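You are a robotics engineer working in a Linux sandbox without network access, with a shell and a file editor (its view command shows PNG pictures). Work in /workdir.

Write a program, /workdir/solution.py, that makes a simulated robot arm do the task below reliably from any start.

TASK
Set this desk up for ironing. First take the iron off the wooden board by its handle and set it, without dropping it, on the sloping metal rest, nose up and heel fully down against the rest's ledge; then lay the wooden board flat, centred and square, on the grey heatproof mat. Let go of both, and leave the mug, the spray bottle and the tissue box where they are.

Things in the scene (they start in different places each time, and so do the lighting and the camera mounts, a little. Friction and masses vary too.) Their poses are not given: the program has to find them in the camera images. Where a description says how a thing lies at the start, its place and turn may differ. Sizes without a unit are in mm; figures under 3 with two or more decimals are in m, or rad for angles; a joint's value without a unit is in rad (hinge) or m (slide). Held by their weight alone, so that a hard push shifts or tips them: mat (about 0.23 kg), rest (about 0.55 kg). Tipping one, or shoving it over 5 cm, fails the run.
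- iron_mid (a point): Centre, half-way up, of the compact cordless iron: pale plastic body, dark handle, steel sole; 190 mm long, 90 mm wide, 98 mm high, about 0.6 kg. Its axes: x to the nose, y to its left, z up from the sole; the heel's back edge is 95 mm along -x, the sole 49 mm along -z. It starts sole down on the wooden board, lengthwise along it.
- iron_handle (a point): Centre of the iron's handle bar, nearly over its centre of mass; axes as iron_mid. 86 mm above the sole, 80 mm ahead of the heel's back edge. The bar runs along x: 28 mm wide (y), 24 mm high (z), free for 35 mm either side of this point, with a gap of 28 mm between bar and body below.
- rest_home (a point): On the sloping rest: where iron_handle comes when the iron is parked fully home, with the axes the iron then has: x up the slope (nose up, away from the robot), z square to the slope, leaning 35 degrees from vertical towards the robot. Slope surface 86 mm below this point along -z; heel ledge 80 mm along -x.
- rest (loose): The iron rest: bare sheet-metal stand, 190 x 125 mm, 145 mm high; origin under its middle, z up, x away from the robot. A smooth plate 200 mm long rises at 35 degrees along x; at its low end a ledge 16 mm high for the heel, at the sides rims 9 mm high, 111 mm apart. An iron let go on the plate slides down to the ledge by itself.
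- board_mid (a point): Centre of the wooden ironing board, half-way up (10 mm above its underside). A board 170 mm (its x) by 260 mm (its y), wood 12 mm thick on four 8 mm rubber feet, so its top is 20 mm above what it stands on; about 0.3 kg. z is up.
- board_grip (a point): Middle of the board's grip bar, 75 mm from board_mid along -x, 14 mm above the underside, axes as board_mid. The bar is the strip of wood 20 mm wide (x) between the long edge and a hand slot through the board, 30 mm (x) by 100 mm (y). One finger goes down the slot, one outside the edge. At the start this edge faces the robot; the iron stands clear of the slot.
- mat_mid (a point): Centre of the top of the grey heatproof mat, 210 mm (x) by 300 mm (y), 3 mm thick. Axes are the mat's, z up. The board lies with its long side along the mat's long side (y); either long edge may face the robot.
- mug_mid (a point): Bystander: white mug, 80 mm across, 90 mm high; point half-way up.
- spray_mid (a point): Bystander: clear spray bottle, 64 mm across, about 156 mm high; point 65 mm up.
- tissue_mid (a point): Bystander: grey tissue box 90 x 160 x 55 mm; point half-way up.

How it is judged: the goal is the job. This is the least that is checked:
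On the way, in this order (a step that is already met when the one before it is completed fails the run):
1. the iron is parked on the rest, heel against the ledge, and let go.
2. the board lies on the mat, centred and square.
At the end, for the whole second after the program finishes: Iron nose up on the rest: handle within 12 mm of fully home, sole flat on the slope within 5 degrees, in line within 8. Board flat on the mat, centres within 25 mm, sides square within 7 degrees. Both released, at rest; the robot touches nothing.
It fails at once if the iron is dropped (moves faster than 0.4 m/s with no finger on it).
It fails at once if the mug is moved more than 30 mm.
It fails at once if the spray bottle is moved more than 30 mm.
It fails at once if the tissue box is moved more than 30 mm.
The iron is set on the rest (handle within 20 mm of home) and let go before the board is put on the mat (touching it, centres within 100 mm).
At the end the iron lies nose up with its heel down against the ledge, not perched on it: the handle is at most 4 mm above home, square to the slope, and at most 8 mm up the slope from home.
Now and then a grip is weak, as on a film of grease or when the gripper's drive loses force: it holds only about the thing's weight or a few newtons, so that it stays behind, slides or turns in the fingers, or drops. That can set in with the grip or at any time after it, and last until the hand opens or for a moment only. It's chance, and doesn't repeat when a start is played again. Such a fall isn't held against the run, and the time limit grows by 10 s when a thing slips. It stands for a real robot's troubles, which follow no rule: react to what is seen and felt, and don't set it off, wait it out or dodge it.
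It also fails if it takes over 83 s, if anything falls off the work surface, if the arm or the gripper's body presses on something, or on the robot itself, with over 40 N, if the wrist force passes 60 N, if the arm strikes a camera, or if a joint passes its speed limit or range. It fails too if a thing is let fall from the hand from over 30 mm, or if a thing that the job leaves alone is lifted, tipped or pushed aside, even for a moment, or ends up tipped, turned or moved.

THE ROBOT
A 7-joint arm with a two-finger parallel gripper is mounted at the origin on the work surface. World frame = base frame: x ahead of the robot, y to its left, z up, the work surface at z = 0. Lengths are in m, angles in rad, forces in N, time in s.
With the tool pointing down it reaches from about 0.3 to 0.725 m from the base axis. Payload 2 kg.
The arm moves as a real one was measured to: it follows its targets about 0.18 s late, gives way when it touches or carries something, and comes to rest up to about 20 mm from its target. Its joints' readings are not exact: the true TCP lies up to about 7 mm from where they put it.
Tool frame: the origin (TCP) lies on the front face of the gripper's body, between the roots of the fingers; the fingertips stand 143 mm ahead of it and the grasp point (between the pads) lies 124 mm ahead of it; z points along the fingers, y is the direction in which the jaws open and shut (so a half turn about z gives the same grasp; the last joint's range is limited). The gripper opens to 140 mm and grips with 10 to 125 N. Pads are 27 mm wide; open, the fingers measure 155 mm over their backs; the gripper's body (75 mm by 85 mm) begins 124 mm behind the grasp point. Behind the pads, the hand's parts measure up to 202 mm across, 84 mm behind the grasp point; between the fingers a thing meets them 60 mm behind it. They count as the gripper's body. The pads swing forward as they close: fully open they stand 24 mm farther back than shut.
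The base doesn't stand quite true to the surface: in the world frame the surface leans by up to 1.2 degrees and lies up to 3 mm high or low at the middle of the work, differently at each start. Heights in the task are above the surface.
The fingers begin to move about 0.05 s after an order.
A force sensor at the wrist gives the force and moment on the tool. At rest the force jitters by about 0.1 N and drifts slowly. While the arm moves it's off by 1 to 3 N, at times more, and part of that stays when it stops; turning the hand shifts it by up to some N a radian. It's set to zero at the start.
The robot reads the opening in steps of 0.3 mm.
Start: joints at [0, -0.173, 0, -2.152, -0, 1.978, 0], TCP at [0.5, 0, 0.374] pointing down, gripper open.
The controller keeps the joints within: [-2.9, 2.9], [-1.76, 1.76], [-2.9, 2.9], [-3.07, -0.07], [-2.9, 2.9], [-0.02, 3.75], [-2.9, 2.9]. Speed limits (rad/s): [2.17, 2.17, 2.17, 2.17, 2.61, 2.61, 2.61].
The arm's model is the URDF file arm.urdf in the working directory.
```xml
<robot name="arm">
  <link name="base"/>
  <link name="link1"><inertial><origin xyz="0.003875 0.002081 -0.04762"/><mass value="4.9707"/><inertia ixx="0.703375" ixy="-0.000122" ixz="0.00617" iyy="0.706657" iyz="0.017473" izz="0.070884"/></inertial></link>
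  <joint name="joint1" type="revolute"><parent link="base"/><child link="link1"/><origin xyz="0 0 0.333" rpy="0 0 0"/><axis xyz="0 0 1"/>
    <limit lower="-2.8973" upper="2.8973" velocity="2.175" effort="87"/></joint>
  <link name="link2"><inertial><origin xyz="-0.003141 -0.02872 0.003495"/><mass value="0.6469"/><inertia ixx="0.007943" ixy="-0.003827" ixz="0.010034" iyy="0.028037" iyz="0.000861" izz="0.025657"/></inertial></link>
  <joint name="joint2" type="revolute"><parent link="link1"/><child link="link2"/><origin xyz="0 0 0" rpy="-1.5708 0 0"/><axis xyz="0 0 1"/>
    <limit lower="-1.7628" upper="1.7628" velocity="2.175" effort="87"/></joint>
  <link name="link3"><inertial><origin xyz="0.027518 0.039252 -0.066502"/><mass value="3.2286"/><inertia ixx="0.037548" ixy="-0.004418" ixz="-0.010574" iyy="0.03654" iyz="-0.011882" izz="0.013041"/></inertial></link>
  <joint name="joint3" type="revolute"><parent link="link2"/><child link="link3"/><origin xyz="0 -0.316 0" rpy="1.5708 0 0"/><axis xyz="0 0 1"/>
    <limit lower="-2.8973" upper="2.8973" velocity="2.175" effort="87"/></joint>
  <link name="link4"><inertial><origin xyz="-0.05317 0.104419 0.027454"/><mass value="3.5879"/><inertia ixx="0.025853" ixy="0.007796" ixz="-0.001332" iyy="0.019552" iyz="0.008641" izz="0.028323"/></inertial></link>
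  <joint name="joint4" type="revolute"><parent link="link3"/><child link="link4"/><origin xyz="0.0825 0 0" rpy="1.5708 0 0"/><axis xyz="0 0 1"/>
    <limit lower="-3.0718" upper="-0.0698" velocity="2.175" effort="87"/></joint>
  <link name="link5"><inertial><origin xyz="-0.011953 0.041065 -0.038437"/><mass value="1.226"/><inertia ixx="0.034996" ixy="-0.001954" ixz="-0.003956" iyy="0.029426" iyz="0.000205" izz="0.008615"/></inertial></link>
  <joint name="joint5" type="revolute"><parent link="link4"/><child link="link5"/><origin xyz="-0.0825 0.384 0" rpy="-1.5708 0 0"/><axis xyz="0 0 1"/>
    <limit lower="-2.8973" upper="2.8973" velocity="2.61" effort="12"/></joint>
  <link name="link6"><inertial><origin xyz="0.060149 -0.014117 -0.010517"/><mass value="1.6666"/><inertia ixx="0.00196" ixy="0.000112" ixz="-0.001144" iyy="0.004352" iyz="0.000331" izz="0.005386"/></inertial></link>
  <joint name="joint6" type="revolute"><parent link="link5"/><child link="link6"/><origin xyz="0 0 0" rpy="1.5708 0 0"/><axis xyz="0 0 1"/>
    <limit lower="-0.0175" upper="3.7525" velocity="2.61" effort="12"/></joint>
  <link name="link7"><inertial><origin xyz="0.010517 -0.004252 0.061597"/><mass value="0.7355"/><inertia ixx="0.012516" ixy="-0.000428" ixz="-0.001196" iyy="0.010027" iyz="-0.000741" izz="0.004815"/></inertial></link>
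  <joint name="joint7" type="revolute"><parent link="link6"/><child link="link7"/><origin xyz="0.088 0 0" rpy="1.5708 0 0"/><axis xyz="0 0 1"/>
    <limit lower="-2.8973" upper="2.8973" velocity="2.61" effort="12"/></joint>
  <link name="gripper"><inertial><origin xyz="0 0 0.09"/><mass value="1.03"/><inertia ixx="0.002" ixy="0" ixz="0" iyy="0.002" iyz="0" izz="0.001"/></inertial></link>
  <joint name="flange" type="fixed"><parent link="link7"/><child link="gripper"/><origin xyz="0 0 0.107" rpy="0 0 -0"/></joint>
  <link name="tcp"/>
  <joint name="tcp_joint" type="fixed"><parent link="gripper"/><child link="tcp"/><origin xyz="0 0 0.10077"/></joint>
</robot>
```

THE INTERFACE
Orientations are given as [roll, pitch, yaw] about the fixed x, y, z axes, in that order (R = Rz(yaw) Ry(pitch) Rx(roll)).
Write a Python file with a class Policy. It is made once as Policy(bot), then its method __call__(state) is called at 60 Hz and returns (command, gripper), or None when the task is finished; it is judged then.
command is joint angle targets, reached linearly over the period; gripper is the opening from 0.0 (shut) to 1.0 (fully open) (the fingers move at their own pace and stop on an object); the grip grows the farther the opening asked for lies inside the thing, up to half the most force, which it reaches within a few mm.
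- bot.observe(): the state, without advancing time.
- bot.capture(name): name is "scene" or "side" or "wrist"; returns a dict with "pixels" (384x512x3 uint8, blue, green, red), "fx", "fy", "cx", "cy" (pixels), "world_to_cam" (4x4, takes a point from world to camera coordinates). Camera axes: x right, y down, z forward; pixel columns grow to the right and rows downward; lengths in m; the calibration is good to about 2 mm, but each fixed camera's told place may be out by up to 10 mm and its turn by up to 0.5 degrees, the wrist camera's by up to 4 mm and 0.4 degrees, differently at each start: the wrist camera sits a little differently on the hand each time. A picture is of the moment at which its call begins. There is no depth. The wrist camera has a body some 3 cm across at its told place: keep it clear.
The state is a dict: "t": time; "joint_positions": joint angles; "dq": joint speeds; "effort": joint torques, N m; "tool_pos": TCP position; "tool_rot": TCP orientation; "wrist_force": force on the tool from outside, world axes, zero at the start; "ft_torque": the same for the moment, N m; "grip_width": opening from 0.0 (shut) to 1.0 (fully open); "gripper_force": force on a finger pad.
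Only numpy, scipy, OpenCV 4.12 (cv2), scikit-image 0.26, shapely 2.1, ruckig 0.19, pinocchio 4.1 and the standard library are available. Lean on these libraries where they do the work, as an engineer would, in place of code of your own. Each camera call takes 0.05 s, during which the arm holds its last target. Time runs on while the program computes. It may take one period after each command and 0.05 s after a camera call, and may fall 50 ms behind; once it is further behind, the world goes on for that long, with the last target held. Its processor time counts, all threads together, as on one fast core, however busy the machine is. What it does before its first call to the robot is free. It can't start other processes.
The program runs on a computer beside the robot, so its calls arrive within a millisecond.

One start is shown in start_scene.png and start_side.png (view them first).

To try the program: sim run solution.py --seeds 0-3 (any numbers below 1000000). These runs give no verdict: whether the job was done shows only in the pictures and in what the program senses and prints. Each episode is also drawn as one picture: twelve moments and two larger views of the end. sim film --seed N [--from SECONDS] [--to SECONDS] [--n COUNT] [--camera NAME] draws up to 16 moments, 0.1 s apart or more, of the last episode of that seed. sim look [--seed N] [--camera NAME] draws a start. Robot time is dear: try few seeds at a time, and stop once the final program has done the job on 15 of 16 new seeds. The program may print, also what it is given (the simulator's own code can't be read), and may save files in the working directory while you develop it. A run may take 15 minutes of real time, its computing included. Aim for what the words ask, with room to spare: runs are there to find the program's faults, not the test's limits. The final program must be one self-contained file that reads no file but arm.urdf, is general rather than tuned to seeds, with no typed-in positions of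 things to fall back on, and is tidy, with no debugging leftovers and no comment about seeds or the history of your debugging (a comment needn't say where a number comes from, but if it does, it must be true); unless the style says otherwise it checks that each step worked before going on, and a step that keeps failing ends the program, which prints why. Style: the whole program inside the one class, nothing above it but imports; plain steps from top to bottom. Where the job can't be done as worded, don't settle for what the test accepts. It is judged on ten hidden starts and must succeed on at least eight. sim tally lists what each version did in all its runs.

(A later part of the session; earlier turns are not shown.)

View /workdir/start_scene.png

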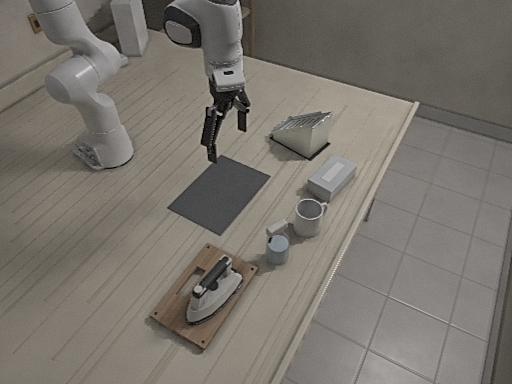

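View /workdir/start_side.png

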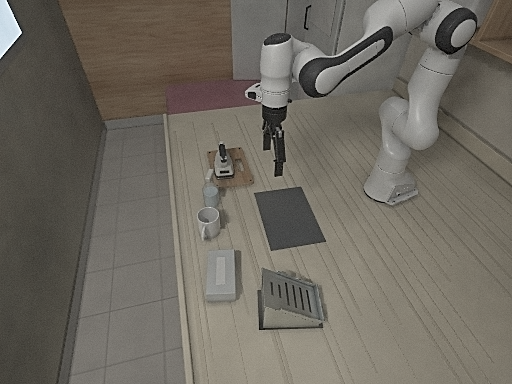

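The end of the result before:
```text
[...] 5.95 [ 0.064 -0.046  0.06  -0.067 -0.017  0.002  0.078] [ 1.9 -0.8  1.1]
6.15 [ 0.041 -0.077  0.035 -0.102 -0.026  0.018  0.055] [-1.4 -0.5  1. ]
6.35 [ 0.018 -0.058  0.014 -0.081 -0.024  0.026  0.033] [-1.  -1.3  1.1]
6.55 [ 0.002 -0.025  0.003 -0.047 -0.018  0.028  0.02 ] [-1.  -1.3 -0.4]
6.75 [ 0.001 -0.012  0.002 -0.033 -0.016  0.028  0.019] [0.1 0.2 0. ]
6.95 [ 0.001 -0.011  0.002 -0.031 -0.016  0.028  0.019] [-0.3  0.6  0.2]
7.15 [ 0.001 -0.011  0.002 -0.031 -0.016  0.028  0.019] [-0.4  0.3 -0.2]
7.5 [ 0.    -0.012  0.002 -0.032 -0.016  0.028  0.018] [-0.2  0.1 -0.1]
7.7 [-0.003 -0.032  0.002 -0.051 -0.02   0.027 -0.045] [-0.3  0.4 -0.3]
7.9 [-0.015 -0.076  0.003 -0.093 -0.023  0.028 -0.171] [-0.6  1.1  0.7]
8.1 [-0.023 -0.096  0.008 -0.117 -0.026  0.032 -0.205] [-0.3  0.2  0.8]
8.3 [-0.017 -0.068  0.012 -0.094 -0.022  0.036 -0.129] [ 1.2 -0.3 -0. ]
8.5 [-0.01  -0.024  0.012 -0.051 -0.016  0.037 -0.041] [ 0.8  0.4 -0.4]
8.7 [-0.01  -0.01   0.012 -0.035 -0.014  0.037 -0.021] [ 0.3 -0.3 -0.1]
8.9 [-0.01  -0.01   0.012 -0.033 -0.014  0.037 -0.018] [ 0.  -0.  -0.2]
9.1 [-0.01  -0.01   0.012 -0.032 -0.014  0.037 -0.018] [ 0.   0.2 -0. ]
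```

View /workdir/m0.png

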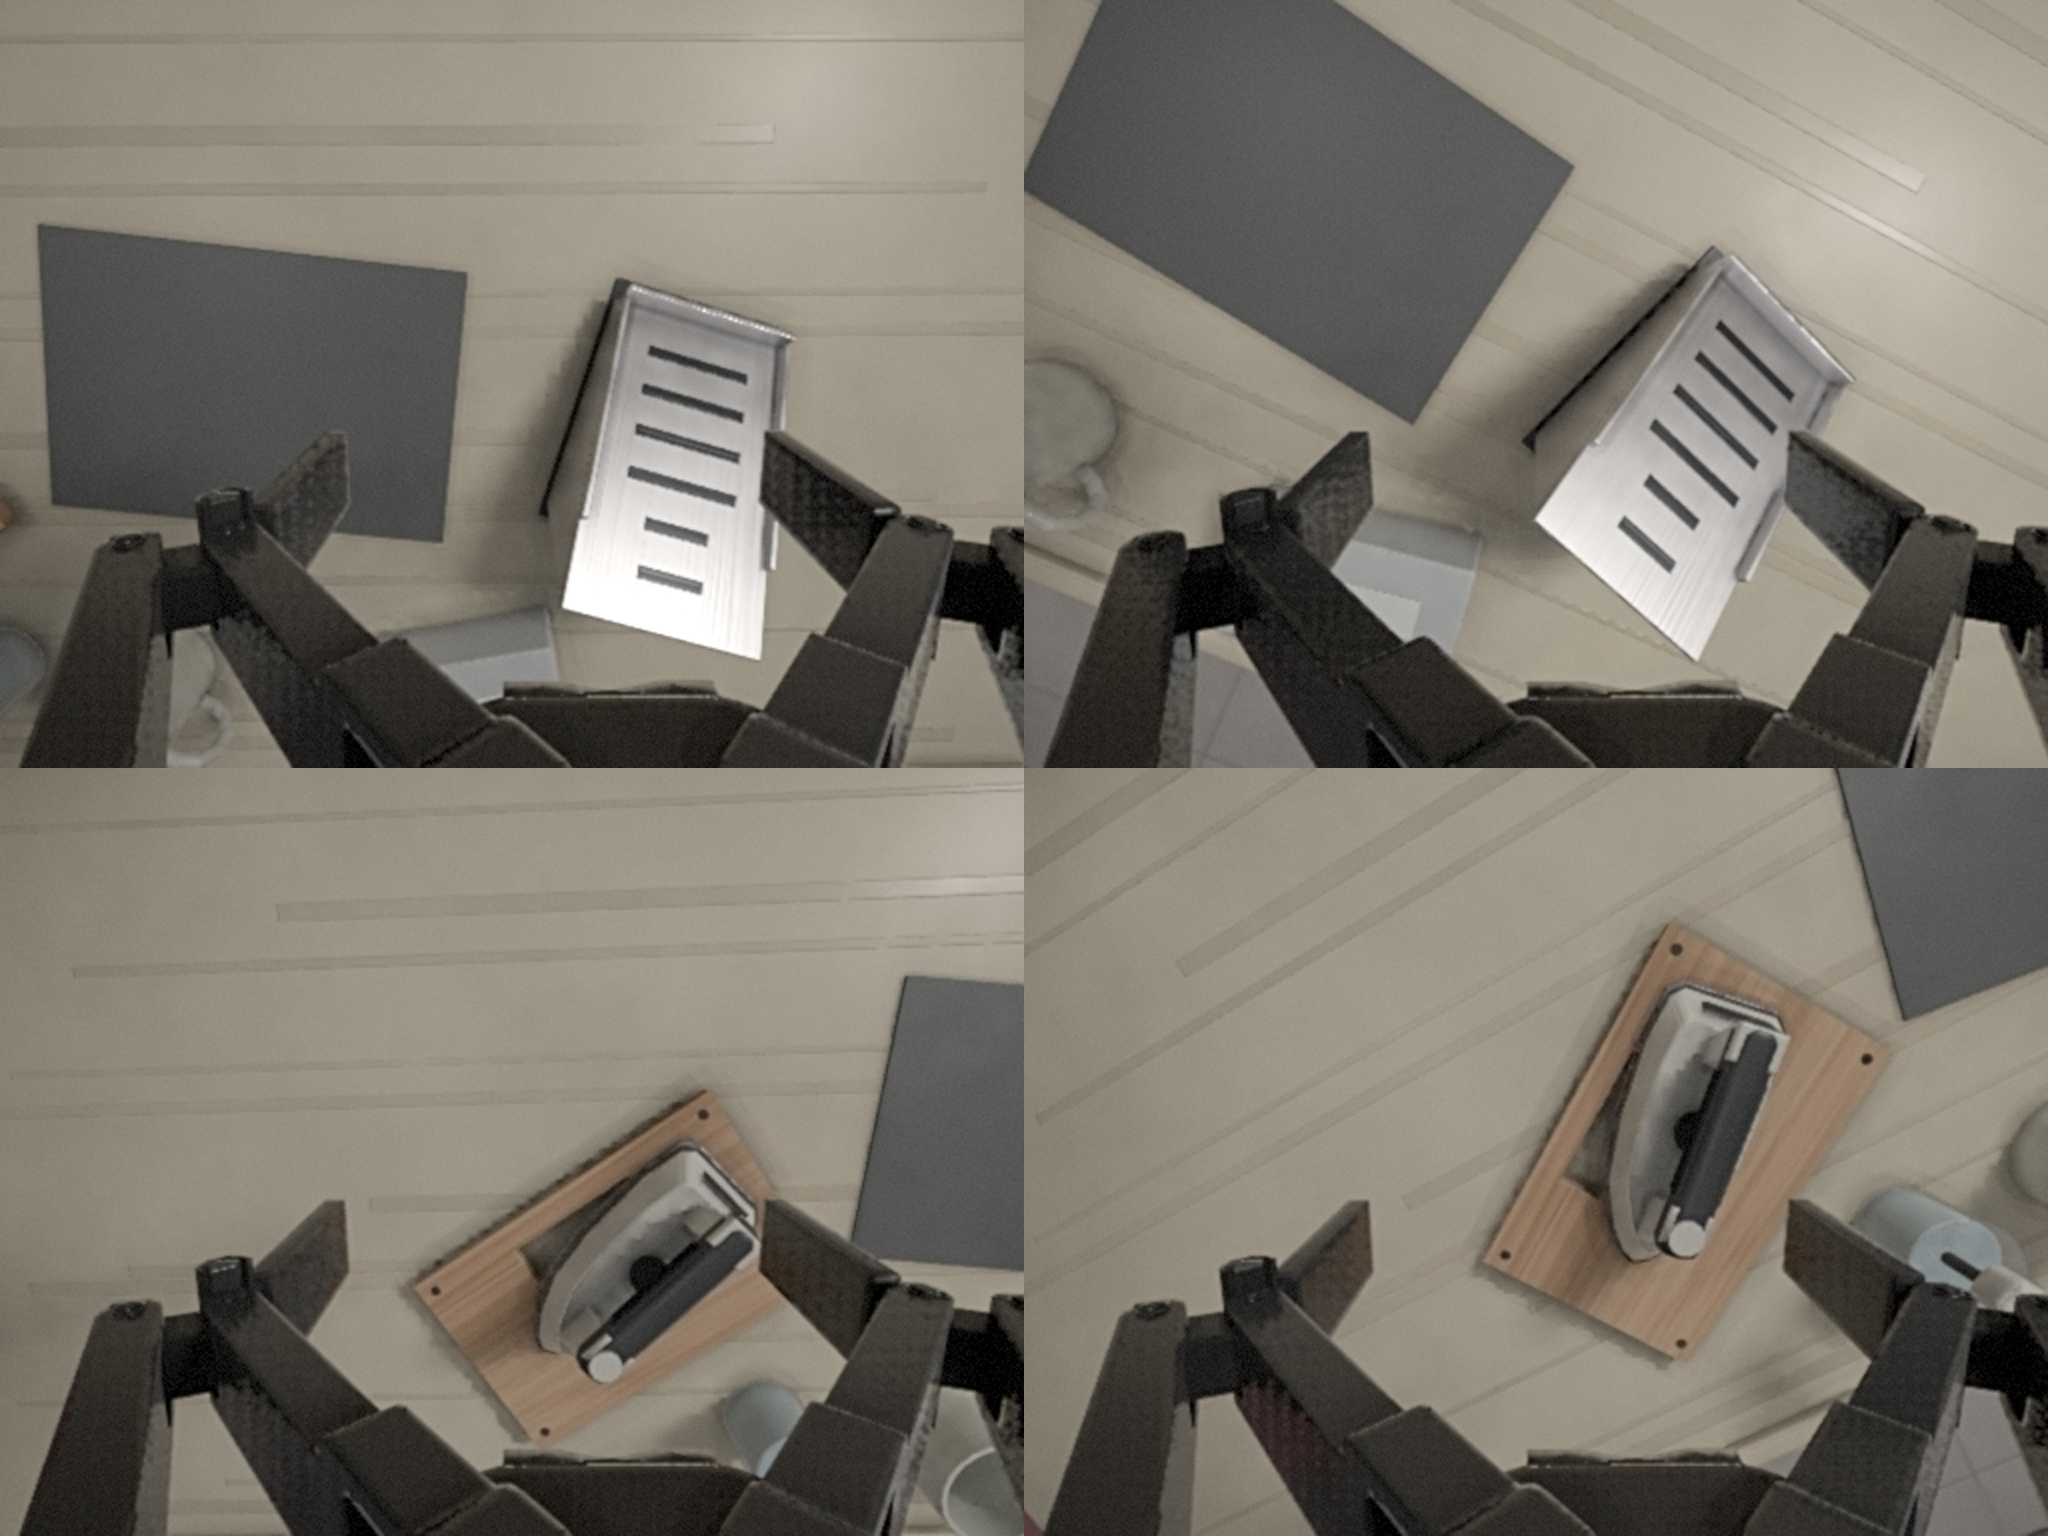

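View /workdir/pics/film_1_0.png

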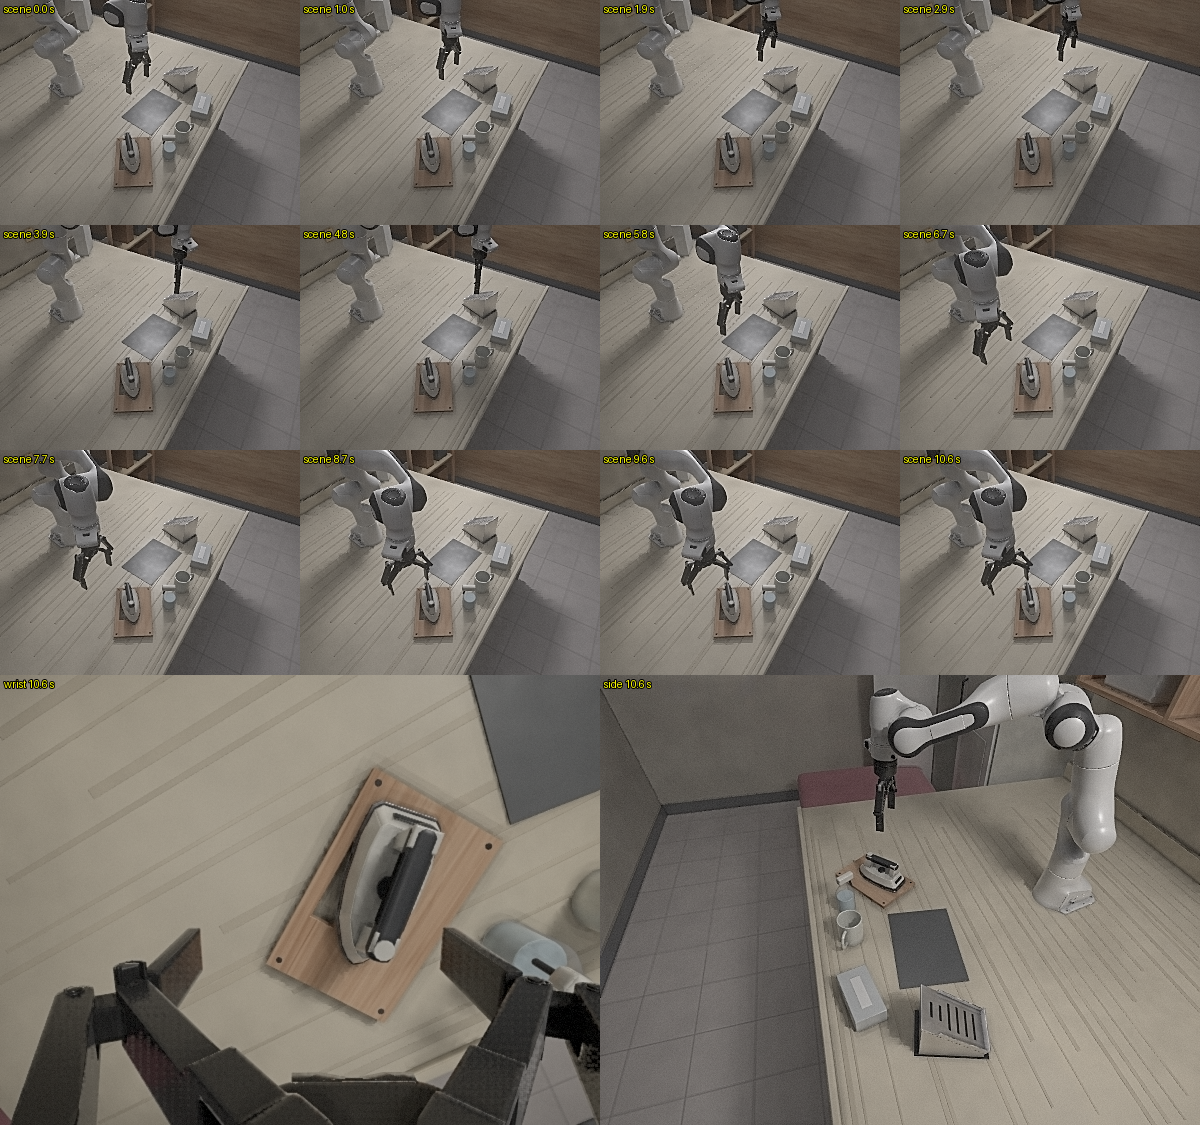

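```bash
cd /workdir; cat > dev/u.py <<'E'
import cv2,numpy as np,pickle,glob
from scipy.spatial.transform import Rotation as Rot
np.set_printoptions(suppress=True,precision=4,linewidth=160)
def pose(p,rpy):
    T=np.eye(4);T[:3,:3]=Rot.from_euler('xyz',rpy).as_matrix();T[:3,3]=p;return T
def ray(c,u,v):
    T=np.linalg.inv(c['world_to_cam']);return T[:3,3],T[:3,:3]@[(u-c['cx'])/c['fx'],(v-c['cy'])/c['fy'],1]
def onz(c,u,v,z):
    o,d=ray(c,u,v);return o+d*(z-o[2])/d[2]
def tri(obs):
    A=0;b=0
    for c,u,v in obs:
        o,d=ray(c,u,v);d=d/np.linalg.norm(d);M=np.eye(3)-np.outer(d,d);A=A+M;b=b+M@o
    return np.linalg.solve(A,b)
def rect(c,T,xr,yr,res):
    xs=np.arange(*xr,res);ys=np.arange(*yr,res);X,Y=np.meshgrid(xs,ys)
    P=np.stack([X,Y,0*X,0*X+1],-1)@(c['world_to_cam']@T).T
    return cv2.remap(c['pixels'],(P[...,0]/P[...,2]*c['fx']+c['cx']).astype('f'),(P[...,1]/P[...,2]*c['fy']+c['cy']).astype('f'),cv2.INTER_CUBIC)
E
cd dev; python3 -c "
from u import *
p,l=pickle.load(open(sorted(glob.glob('../data/s_*'))[0],'rb'))
w=[c for c in p if c['name']=='wrist']
for c in w: print((np.linalg.inv(pose(c['st']['tool_pos'],c['st']['tool_rot']))@np.linalg.inv(c['world_to_cam']))[:3].ravel())
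f=lambda c,u,v:(c,(u%1024-.5)/2,(v%768-.5)/2)
for a in [(1676,948),(1867,1058),(1681,1344),(1505,1254)]: print('dot',onz(*f(w[4],*a),.02))
for a in [(703,1114),(544,1432),(435,1290)]: print('dot',onz(*f(w[3],*a),.02))
print('cap',onz(*f(w[4],1686,1238),.118),onz(*f(w[3],604,1365),.118))
for a in [(563,607),(760,659)]: print('top',onz(*f(w[1],*a),.14))
for a in [(1535,519),(1697,660)]: print('top',onz(*f(w[2],*a),.14))
for a in [(613,279),(541,515)]: print('base',onz(*f(w[1],*a),.004))
for a in [(38,225),(467,272),(443,542),(51,505)]: print('mat',onz(*f(w[1],*a),.003))
"
```

```text
[ 0.0014  0.9778  0.2094 -0.0702 -1.      0.0013  0.0008  0.0122  0.0005 -0.2094  0.9778 -0.0807]
[ 0.0014  0.9778  0.2095 -0.0702 -1.      0.0012  0.0008  0.0122  0.0005 -0.2095  0.9778 -0.0808]
[ 0.0014  0.9778  0.2095 -0.0702 -1.      0.0012  0.0008  0.0122  0.0005 -0.2095  0.9778 -0.0808]
[ 0.0013  0.9778  0.2095 -0.0702 -1.      0.0012  0.0008  0.0122  0.0005 -0.2095  0.9778 -0.0808]
[ 0.0013  0.9778  0.2095 -0.0702 -1.      0.0011  0.0008  0.0122  0.0005 -0.2095  0.9778 -0.0808]
dot [ 0.4926 -0.1879  0.02  ]
dot [ 0.6141 -0.1049  0.02  ]
dot [ 0.7486 -0.3013  0.02  ]
dot [ 0.6265 -0.3837  0.02  ]
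dot [ 0.494  -0.1852  0.02  ]
dot [ 0.7498 -0.2987  0.02  ]
dot [ 0.6273 -0.3813  0.02  ]
cap [ 0.6307 -0.2672  0.118 ] [ 0.6311 -0.2649  0.118 ]
top [0.6275 0.3191 0.14  ]
top [0.6606 0.4355 0.14  ]
top [0.6246 0.3193 0.14  ]
top [0.6577 0.436  0.14  ]
base [0.4495 0.3616 0.004 ]
base [0.6336 0.3141 0.004 ]
mat [ 0.4186 -0.0445  0.003 ]
mat [0.4463 0.256  0.003 ]
mat [0.6578 0.2368 0.003 ]
mat [ 0.6293 -0.0662  0.003 ]
```

```bash
cd /workdir; cat > dev/orbit.py <<'E'
import numpy as np, pinocchio as pin, pickle, time, os
from collections import deque
from scipy.spatial.transform import Rotation as Rot
np.set_printoptions(suppress=True,precision=3,linewidth=160)
class Policy:
    def __init__(s, bot):
        s.bot=bot; s.m=pin.buildModelFromUrdf('arm.urdf'); s.d=s.m.createData(); s.f=s.m.getFrameId('tcp')
        s.g=s.run(); s.log=[]; s.pics=[]; s.grip=1.0; s.I=np.zeros(7); s.ki=4
        s.H=np.diag([1.,-1,-1,1]); s.H[2,3]=0.124
    def __call__(s, st):
        s.st=st
        if next(s.g,'end')=='end':
            pickle.dump((s.pics,s.log),open(f'data/o_{time.time():.3f}.pkl','wb')); return None
        s.q=s.ik(s.T(s.ref)@np.linalg.inv(s.H),s.q)
        s.hist.append(s.q)
        e=s.hist[0]-st['joint_positions']
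        s.I+=s.ki*e/60
        cmd=s.q+1.0*e+s.I
        s.log.append((st,s.q.copy(),cmd,s.ref.copy()))
        return cmd,s.grip
    def T(s,v):
        T=np.eye(4); T[:3,:3]=pin.rpy.rpyToMatrix(*v[3:]); T[:3,3]=v[:3]; return T
    def fk(s,q):
        pin.framesForwardKinematics(s.m,s.d,q); return s.d.oMf[s.f].homogeneous.copy()
    def ik(s,T,q):
        q=q.copy()
        for i in range(3):
            A=s.fk(q); e=np.r_[T[:3,3]-A[:3,3],pin.log3(T[:3,:3]@A[:3,:3].T)]
            J=pin.computeFrameJacobian(s.m,s.d,q,s.f,pin.LOCAL_WORLD_ALIGNED)
            Ji=J.T@np.linalg.inv(J@J.T+1e-4*np.eye(6))
            n=np.zeros(7); n[2]=-0.02*q[2]
            q+=Ji@e+n-Ji@J@n
        return q
    def now(s):
        T=s.fk(s.st['joint_positions'])@s.H
        return np.r_[T[:3,3],pin.rpy.matrixToRpy(T[:3,:3])]
    def go(s,v,dur,wait=0.6):
        a=s.ref.copy(); v=np.array(v,float); n=int(dur*60)
        for i in range(1,n+1):
            u=i/n; u=u**3*(10-15*u+6*u*u); s.ref=a+u*(v-a); yield
        for i in range(int(wait*60)): yield
        print(round(s.st['t'],1),'err',(s.now()-v)*1000,s.st['wrist_force'],s.st['ft_torque'],round(s.st['gripper_force'],1),round(s.st['grip_width']*140,1))
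    def snap(s,names=('wrist',)):
        for n in names:
            c=s.bot.capture(n); c['name']=n; c['st']=s.bot.observe(); s.pics.append(c)
    def run(s):
        s.q=np.array(s.st['joint_positions']); s.hist=deque([s.q]*12,12); s.ref=s.now()
        yield from s.go([0.62,0,0.42,0,0,0],1.5); s.snap()
        yield from s.go([0.68,0,0.45,0,-0.2,0],1.0); s.snap()
        yr=-0.26; r=np.array([0.557,0.398]); d=np.array([np.cos(yr),np.sin(yr)])
        yield from s.go([*(r-0.02*d),0.27,0,-0.61,yr],2.0); s.snap()
        yield from s.go([*(r+0.03*d),0.26,0,-0.3,yr],1.0); s.snap()
        yield from s.go([0.55,0.25,0.2,0,-0.6,1.3],2.0); s.snap()
        y=-0.97; h=np.array([0.631,-0.266])-0.052*np.array([np.cos(y),np.sin(y)])
        yield from s.go([0.55,-0.24,0.24,0,-0.5,0.6+0*y],2.0); s.snap()
        yield from s.go([0.58,-0.245,0.2,0,-0.8,0.6+0*y],1.0); s.snap()
        yield from s.go([0.64,-0.21,0.24,0,0,0.6],1.2); s.snap()
        d=np.array([np.cos(y),np.sin(y)])
        yield from s.go([*(h+0.07*d),0.24,0,0,y],2.0); s.snap()
        yield from s.go([*(h),0.20,0,0,y],1.0); s.snap()
        yield from s.go([*(h-0.05*d),0.19,0,-0.5,y],1.0); s.snap()
        s.grip=0.5
        yield from s.go([*(h),0.18,0,0,y],1.0); s.snap()
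E
sim run dev/orbit.py --seeds 0; cd dev;python3 -c "
from u import *
p,l=pickle.load(open(sorted(glob.glob('../data/o_*'))[-1],'rb'))
w=[c['pixels'] for c in p]
cv2.imwrite('../m0.png',np.vstack([np.hstack(w[i:i+4]) for i in (0,4,8)]))
print(f.__name__) if 0 else 0
print(onz(p[8],0,0,0))
"
```

View /workdir/m0.png

```text
seed 0: ran (25.86 s, 0.06 s of it while the program computed)
  peaks (forces smoothed over 0.04 s; joint_speed as a share of its limit): {'wrist_N': 5.71, 'joint_speed': 0.95}
  printed:
    2.1 err [ 4.337  0.013  3.198  0.015 -3.346  0.029] [-0.259  0.16   0.177] [-0.008  0.021  0.008] 0.0 139.9
    3.8 err [-0.316  0.001 -0.295  0.018  0.675 -0.002] [-0.218  0.339 -0.418] [-0.002  0.436  0.007] 0.0 139.9
    6.4 err [ 2.335  2.605  0.855  2.036 -6.642  0.185] [-0.105  0.147 -0.096] [0.341 1.208 0.035] 0.0 139.9
    8.1 err [  0.847  -1.936  -1.702 -10.01    6.565   0.373] [ 0.114  0.303 -1.248] [ 0.158  0.62  -0.011] 0.0 139.9
    10.7 err [  2.927   0.099   2.694 -53.135  -6.944  93.358] [ 0.317 -0.974  0.771] [-1.275  0.227 -0.017] 0.0 139.9
    13.3 err [ 0.99  -1.693 -0.675  8.358  1.458 -8.577] [-0.182 -0.103  0.268] [-0.656  0.848  0.015] 0.0 139.9
    15.0 err [ 2.39  -2.217 -0.059 -8.632 -0.386  4.997] [-0.775 -0.134 -0.267] [-0.912  1.246  0.022] 0.0 139.9
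    16.9 err [ -4.398  -8.227  -0.422   2.064  17.904 -15.435] [-0.616 -1.116  0.005] [-0.14   0.037 -0.002] 0.0 139.9
    19.5 err [ 2.322  1.63   0.071  1.368 -0.258 -3.084] [ 0.613  0.326 -0.04 ] [ 0.11  -0.037  0.008] 0.0 139.9
    21.1 err [-3.916  1.088  0.458  0.199 -2.908 -0.852] [0.681 0.131 0.276] [ 0.067 -0.009 -0.01 ] 0.0 139.9
    22.8 err [-4.041  1.122 -7.989 -4.881  6.374 -0.856] [ 0.157  0.289 -1.501] [ 0.998  0.658 -0.015] 0.0 139.9
    24.4 err [-3.508  1.466 -1.493 -5.32  17.926  2.508] [-0.918 -1.033 -0.71 ] [-0.005  0.024 -0.01 ] 0.0 70.1
seed 0 drawn, picture: /workdir/pics/film_2_0.png
1 run
[ 0.2262 -0.2849  0.    ]
```

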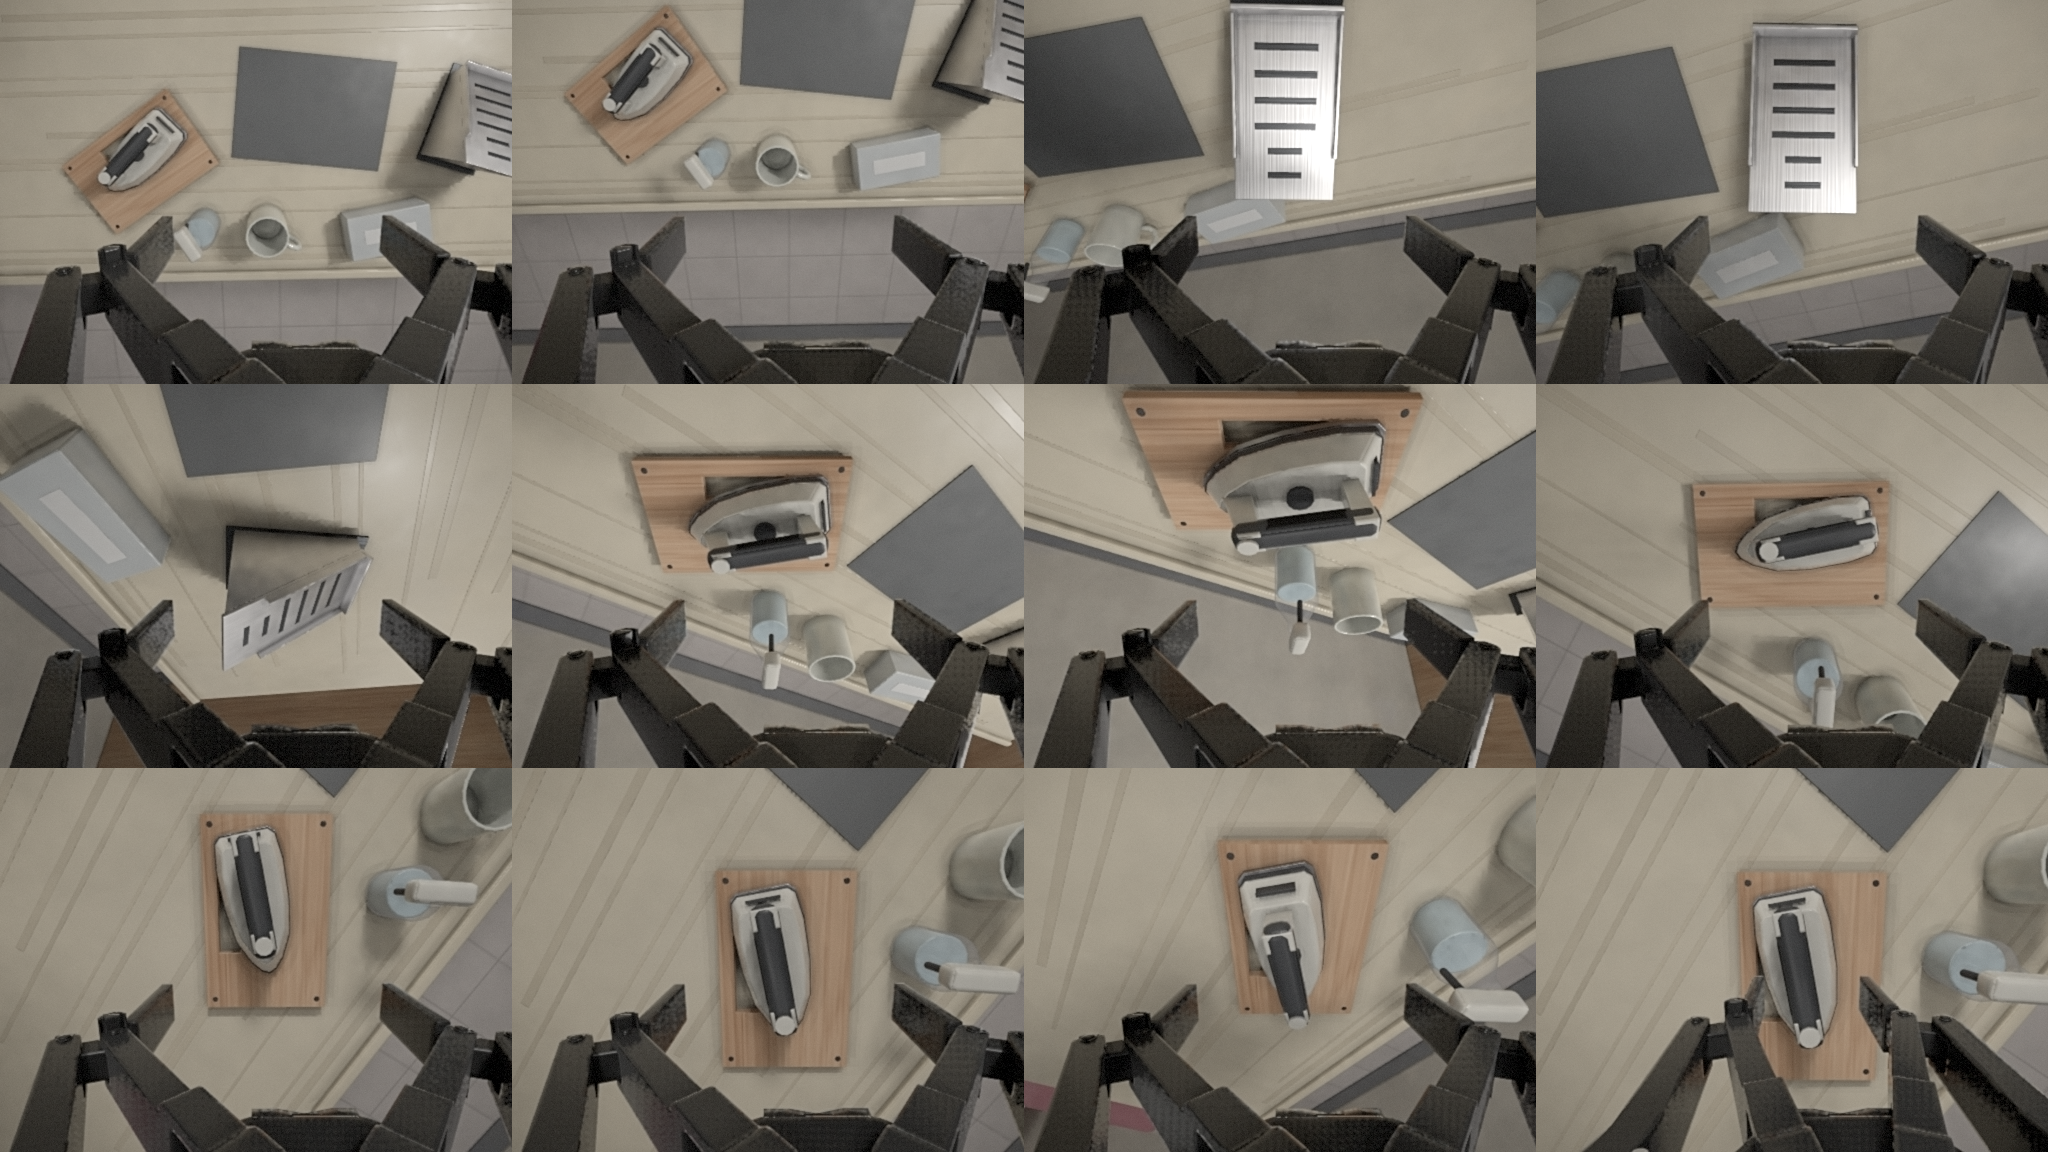

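```bash
cd /workdir/dev; python3 -c "import matplotlib; print('mpl')"; cat >> u.py <<'E'
def plot(t,series,fn,W=1800,H=220):
    rows=[]
    for name,ys in series:
        im=np.full((H,W,3),255,np.uint8);ys=np.asarray(ys,float).reshape(len(t),-1);lo,hi=ys.min(),ys.max()+1e-9
        X=(np.asarray(t)-t[0])/(t[-1]-t[0])*(W-1)
        for s in range(int(np.ceil(t[0])),int(t[-1])+1):
            x=int((s-t[0])/(t[-1]-t[0])*(W-1));cv2.line(im,(x,0),(x,H),(225,)*3);cv2.putText(im,str(s),(x,H-3),0,.35,(0,0,0))
        y0=int(H-5-(0-lo)/(hi-lo)*(H-10));cv2.line(im,(0,y0),(W,y0),(160,)*3)
        for k in range(ys.shape[1]):
            cv2.polylines(im,[np.c_[X,H-5-(ys[:,k]-lo)/(hi-lo)*(H-10)].astype(np.int32)],False,[(0,0,220),(0,160,0),(220,0,0),(0,160,200),(200,0,200),(160,160,0),(0,0,0)][k%7],1,cv2.LINE_AA)
        cv2.putText(im,f'{name} [{lo:.3f},{hi:.3f}]',(5,14),0,.5,(0,0,0));im[-1]=0;rows.append(im)
    cv2.imwrite(fn,np.vstack(rows))
E
python3 -c "
from u import *
p,l=pickle.load(open(sorted(glob.glob('../data/o_*'))[-1],'rb'))
t=np.array([x[0]['t'] for x in l]);q=np.array([x[0]['joint_positions'] for x in l]);qr=np.array([x[1] for x in l]);c=np.array([x[2] for x in l]);ref=np.array([x[3] for x in l])
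P=np.array([(pose(x[0]['tool_pos'],x[0]['tool_rot'])@[0,0,.124,1])[:3] for x in l])
k=11
d=lambda a:np.r_[a[:1].repeat(k,0),a[:-k]]
plot(t,[('q',q),('dq',[x[0]['dq'] for x in l]),('q-qr(delayed)',q-d(qr)),('cmd-qr',c-qr),('pos err',P-d(ref)[:,:3]),('F',[x[0]['wrist_force'] for x in l])],'../m1.png')
# fit cmd-q = a*dq + b*sign(dq)+c
dq=np.gradient(q,t,axis=0)
for j in range(7):
  best=[]
  for D in range(0,8):
    cc=np.r_[c[:1].repeat(D,0),c[:len(c)-D]]
    m=abs(dq[:,j])>.03
    A=np.c_[dq[m,j],np.sign(dq[m,j]),np.ones(m.sum())];y=(cc-q)[m,j];x=np.linalg.lstsq(A,y,rcond=None)[0];best.append((np.std(A@x-y).round(4),D,x))
  print(j,min(best,key=lambda b:b[0]))
"
```

View /workdir/m1.png

```text
0 (np.float64(0.0076), 7, array([0.0747, 0.0123, 0.001 ]))
1 (np.float64(0.0179), 7, array([ 0.1751,  0.0156, -0.0103]))
2 (np.float64(0.0099), 7, array([0.0458, 0.0132, 0.0006]))
3 (np.float64(0.0203), 7, array([ 0.1586,  0.0204, -0.001 ]))
4 (np.float64(0.004), 7, array([0.0744, 0.0174, 0.0004]))
5 (np.float64(0.0101), 7, array([ 0.0929,  0.0287, -0.0019]))
6 (np.float64(0.1213), 7, array([ 0.1933, -0.0135, -0.0289]))
Traceback (most recent call last):
  File "<string>", line 1, in <module>
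    import matplotlib; print('mpl')
    ^^^^^^^^^^^^^^^^^
ModuleNotFoundError: No module named 'matplotlib'
```

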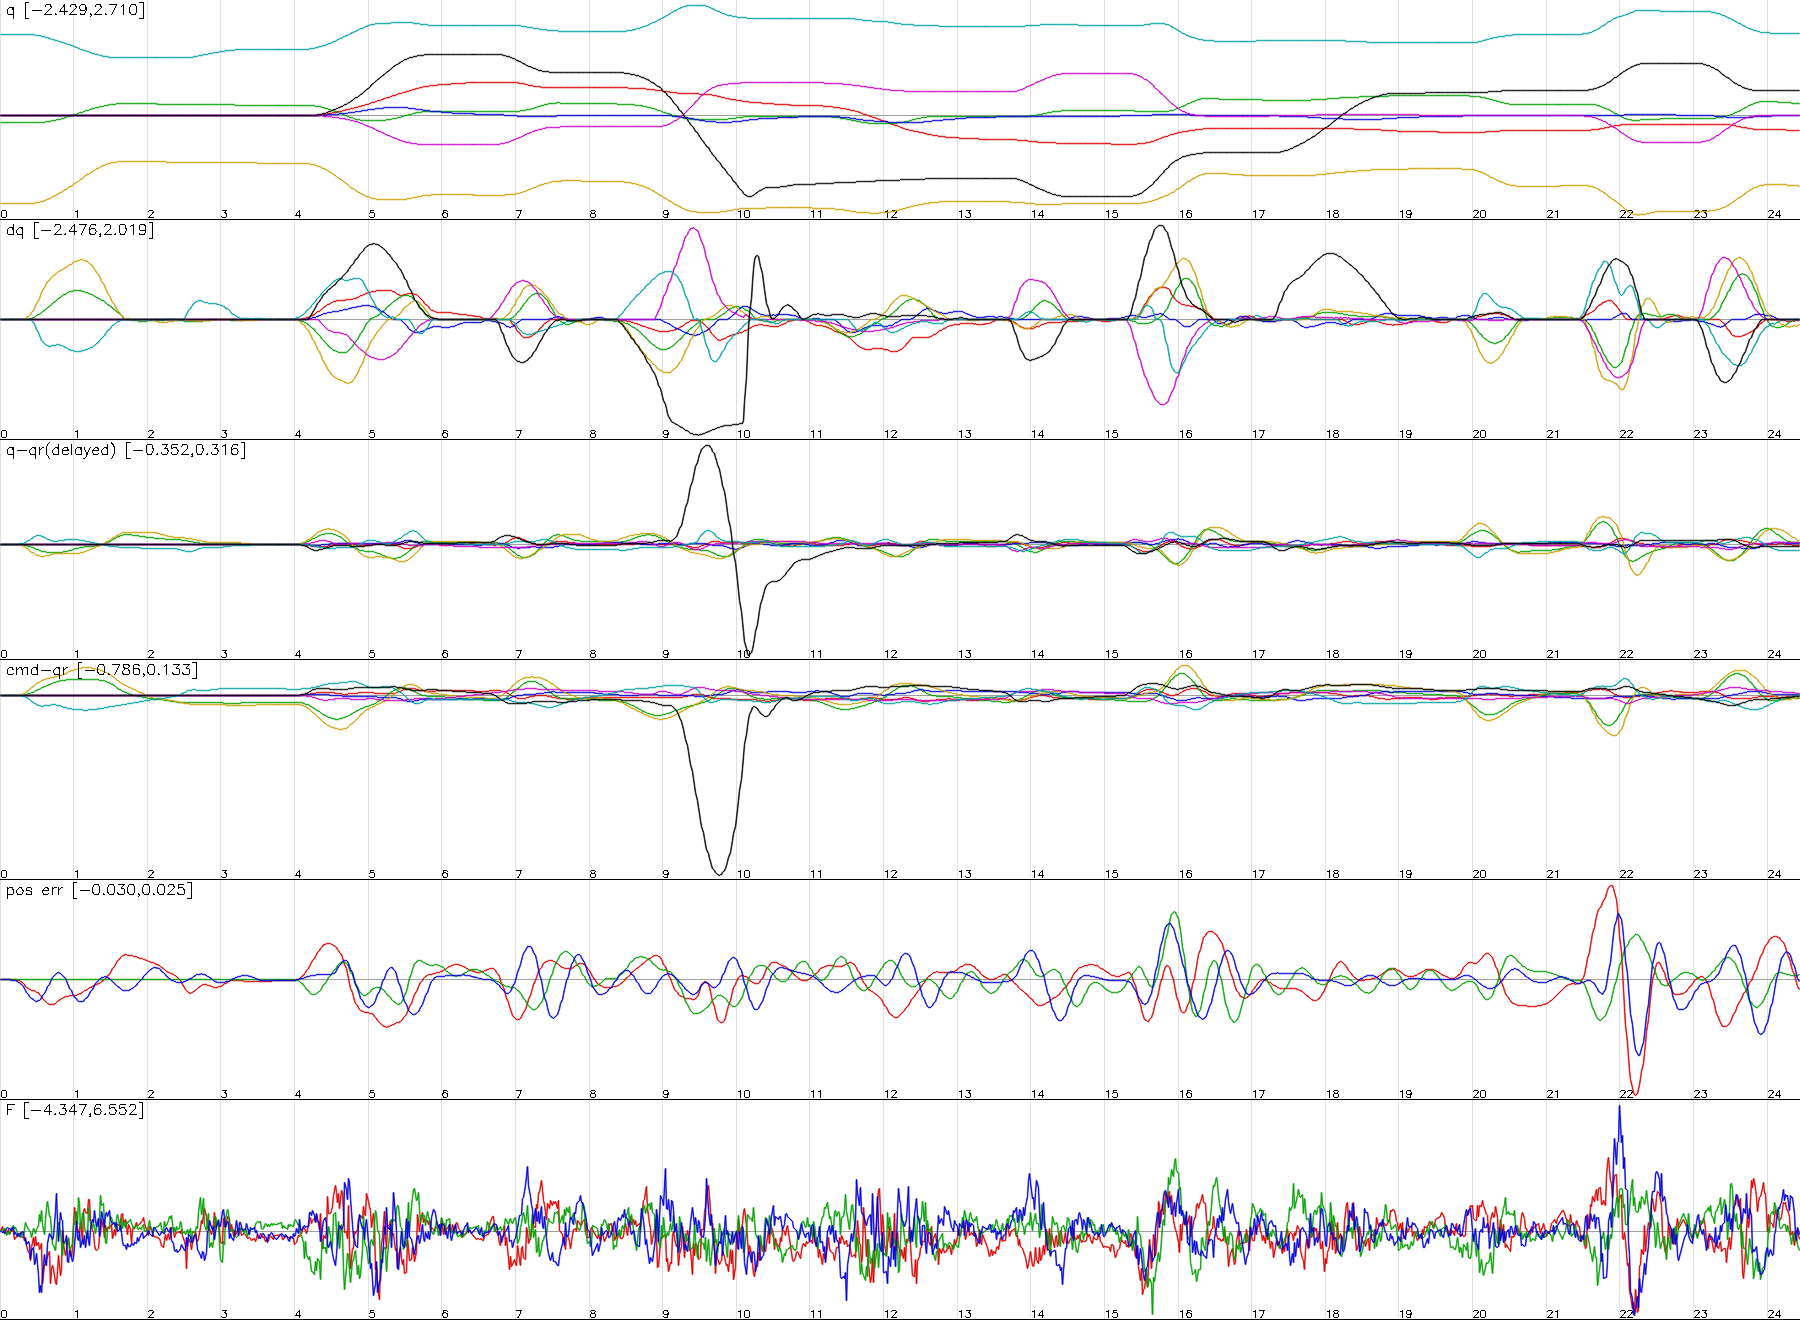

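```bash
cd /workdir/dev; cat > ident.py <<'E'
from u import *
import pinocchio as pin
from scipy.signal import savgol_filter as sg
m=pin.buildModelFromUrdf('../arm.urdf');d=m.createData();f=m.getFrameId('flange')
p,l=pickle.load(open(sorted(glob.glob('../data/o_*'))[0],'rb'))
t0=np.array([x[0]['t'] for x in l]);t=np.arange(t0[0],t0[-1],1/60)
I=lambda a:np.array([np.interp(t,t0,x) for x in np.array(a).T]).T
q=I([x[0]['joint_positions'] for x in l]);c=I([x[2] for x in l]);tau=I([x[0]['effort'] for x in l])
dq=sg(q,7,3,1,1/60,axis=0);dd=sg(q,9,3,2,1/60,axis=0)
ok=(t<8.8)|(t>10.6)
for fr in ('flange','tcp'):
 f=m.getFrameId(fr)
 for D in (0,1,2,3,4,5,6):
  cc=np.r_[c[:1].repeat(D,0),c[:len(c)-D]];A=[];y=[];W=[]
  for i in np.where(ok)[0]:
    J=pin.computeFrameJacobian(m,d,q[i],f,pin.LOCAL_WORLD_ALIGNED);e=cc[i]-q[i]
    Jt=J[:3].T@J[:3];Jr=J[3:].T@J[3:]
    A.append(np.c_[np.diag(e),Jt@e,Jr@e,-np.diag(dq[i]),-Jt@dq[i],-Jr@dq[i],-np.diag(np.sign(dq[i])),-np.diag(dd[i])])
    y.append(pin.rnea(m,d,q[i],dq[i],dd[i])-pin.computeGeneralizedGravity(m,d,q[i]).copy() if 0 else pin.rnea(m,d,q[i],dq[i],dd[i]).copy()-pin.computeGeneralizedGravity(m,d,q[i]).copy());W.append(abs(dq[i])>.03)
  A=np.vstack(A);y=np.concatenate(y);W=np.concatenate(W)
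  x=np.linalg.lstsq(A[W],y[W],rcond=None)[0];print(fr,D,np.std(A[W]@x-y[W]).round(3),np.std(y[W]).round(3),x.round(2).tolist())
E
python3 ident.py
```

```text
flange 0 0.533 1.26 [-19.13, -21.37, -4.26, -16.08, 2.26, 3.83, -3.17, 135.07, 1.64, -3.41, -6.03, -0.8, -3.33, 0.49, 0.54, -0.53, 24.59, 0.1, -0.2, -0.05, -0.2, -0.47, 0.05, 0.08, -0.05, -1.02, -1.36, -0.49, -0.57, 0.0, 0.04, -0.05]
flange 1 0.518 1.26 [-13.13, -22.69, -0.27, -15.35, 3.01, 5.01, -2.95, 151.27, 3.24, -2.04, -6.18, -0.31, -2.94, 0.55, 0.63, -0.46, 25.12, 0.39, -0.13, -0.02, -0.13, -0.41, 0.07, 0.13, -0.01, -0.87, -1.29, -0.41, -0.5, 0.01, 0.05, -0.04]
flange 2 0.505 1.26 [-3.8, -23.62, 4.61, -13.26, 4.12, 6.6, -1.77, 168.84, 5.44, -0.31, -6.18, 0.25, -2.23, 0.63, 0.74, -0.24, 25.22, 0.75, -0.02, 0.03, -0.04, -0.31, 0.11, 0.21, 0.06, -0.71, -1.21, -0.35, -0.41, 0.02, 0.07, -0.02]
flange 3 0.499 1.26 [8.14, -24.26, 9.23, -9.71, 5.24, 8.33, 0.22, 186.86, 8.13, 1.5, -6.05, 0.65, -1.25, 0.67, 0.83, 0.04, 24.82, 1.12, 0.13, 0.08, 0.05, -0.2, 0.14, 0.3, 0.15, -0.57, -1.12, -0.33, -0.32, 0.02, 0.08, 0.0]
flange 4 0.504 1.26 [20.21, -25.01, 11.34, -5.23, 5.58, 9.61, 1.91, 203.66, 10.79, 2.85, -5.86, 0.56, -0.18, 0.58, 0.81, 0.24, 23.98, 1.41, 0.29, 0.12, 0.1, -0.07, 0.16, 0.37, 0.23, -0.51, -1.05, -0.35, -0.24, 0.01, 0.07, 0.01]
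flange 5 0.525 1.26 [29.38, -26.01, 9.2, -0.72, 4.77, 9.84, 2.23, 216.62, 12.6, 3.33, -5.64, -0.15, 0.74, 0.37, 0.65, 0.24, 22.71, 1.49, 0.44, 0.13, 0.09, 0.05, 0.16, 0.4, 0.25, -0.55, -0.99, -0.43, -0.2, -0.01, 0.05, 0.01]
flange 6 0.564 1.26 [34.49, -26.5, 3.78, 3.28, 3.32, 8.96, 1.28, 222.18, 13.05, 3.05, -5.27, -1.2, 1.41, 0.15, 0.4, 0.11, 20.73, 1.36, 0.53, 0.14, 0.02, 0.13, 0.14, 0.38, 0.22, -0.69, -0.96, -0.53, -0.2, -0.03, 0.03, -0.01]
tcp 0 0.544 1.26 [-15.63, -16.97, -1.21, -18.26, 8.4, 7.71, -3.83, 126.64, -0.59, -2.4, -5.23, 0.02, -3.65, 1.61, 0.92, -0.64, 22.25, -0.37, -0.22, -0.05, -0.21, -0.54, 0.17, 0.23, -0.1, -1.07, -1.36, -0.53, -0.56, 0.04, 0.03, -0.07]
tcp 1 0.528 1.26 [-9.37, -17.74, 2.34, -17.82, 10.7, 9.52, -4.1, 142.02, 0.66, -1.05, -5.35, 0.4, -3.29, 1.84, 1.03, -0.64, 22.78, -0.11, -0.16, -0.02, -0.14, -0.47, 0.22, 0.3, -0.09, -0.92, -1.29, -0.47, -0.49, 0.05, 0.05, -0.06]
tcp 2 0.514 1.26 [0.01, -18.14, 6.19, -16.08, 13.51, 11.71, -3.51, 158.56, 2.39, 0.61, -5.34, 0.73, -2.61, 2.07, 1.14, -0.5, 22.93, 0.21, -0.06, 0.03, -0.05, -0.38, 0.28, 0.4, -0.04, -0.76, -1.21, -0.42, -0.4, 0.05, 0.06, -0.04]
tcp 3 0.508 1.26 [11.64, -18.3, 9.1, -12.98, 16.1, 13.85, -2.12, 175.29, 4.44, 2.26, -5.22, 0.81, -1.68, 2.18, 1.17, -0.27, 22.68, 0.52, 0.08, 0.07, 0.02, -0.26, 0.34, 0.5, 0.03, -0.62, -1.12, -0.41, -0.31, 0.04, 0.07, -0.02]
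tcp 4 0.513 1.26 [23.03, -18.65, 9.2, -9.0, 17.43, 15.2, -0.93, 190.58, 6.26, 3.4, -5.07, 0.38, -0.66, 2.06, 1.05, -0.1, 22.06, 0.73, 0.23, 0.1, 0.05, -0.14, 0.37, 0.56, 0.08, -0.57, -1.05, -0.45, -0.23, 0.01, 0.05, -0.01]
tcp 5 0.535 1.26 [31.36, -19.28, 5.47, -4.85, 17.23, 15.15, -0.82, 201.96, 7.19, 3.7, -4.89, -0.6, 0.25, 1.76, 0.77, -0.07, 21.02, 0.76, 0.36, 0.12, 0.04, -0.02, 0.37, 0.57, 0.1, -0.62, -1.0, -0.53, -0.19, -0.03, 0.03, -0.01]
tcp 6 0.574 1.26 [35.74, -19.5, -0.64, -0.87, 15.96, 13.77, -1.56, 206.19, 7.02, 3.29, -4.56, -1.77, 0.97, 1.38, 0.4, -0.13, 19.26, 0.63, 0.44, 0.13, -0.02, 0.08, 0.35, 0.52, 0.07, -0.76, -0.96, -0.63, -0.18, -0.06, 0.0, -0.01]
```

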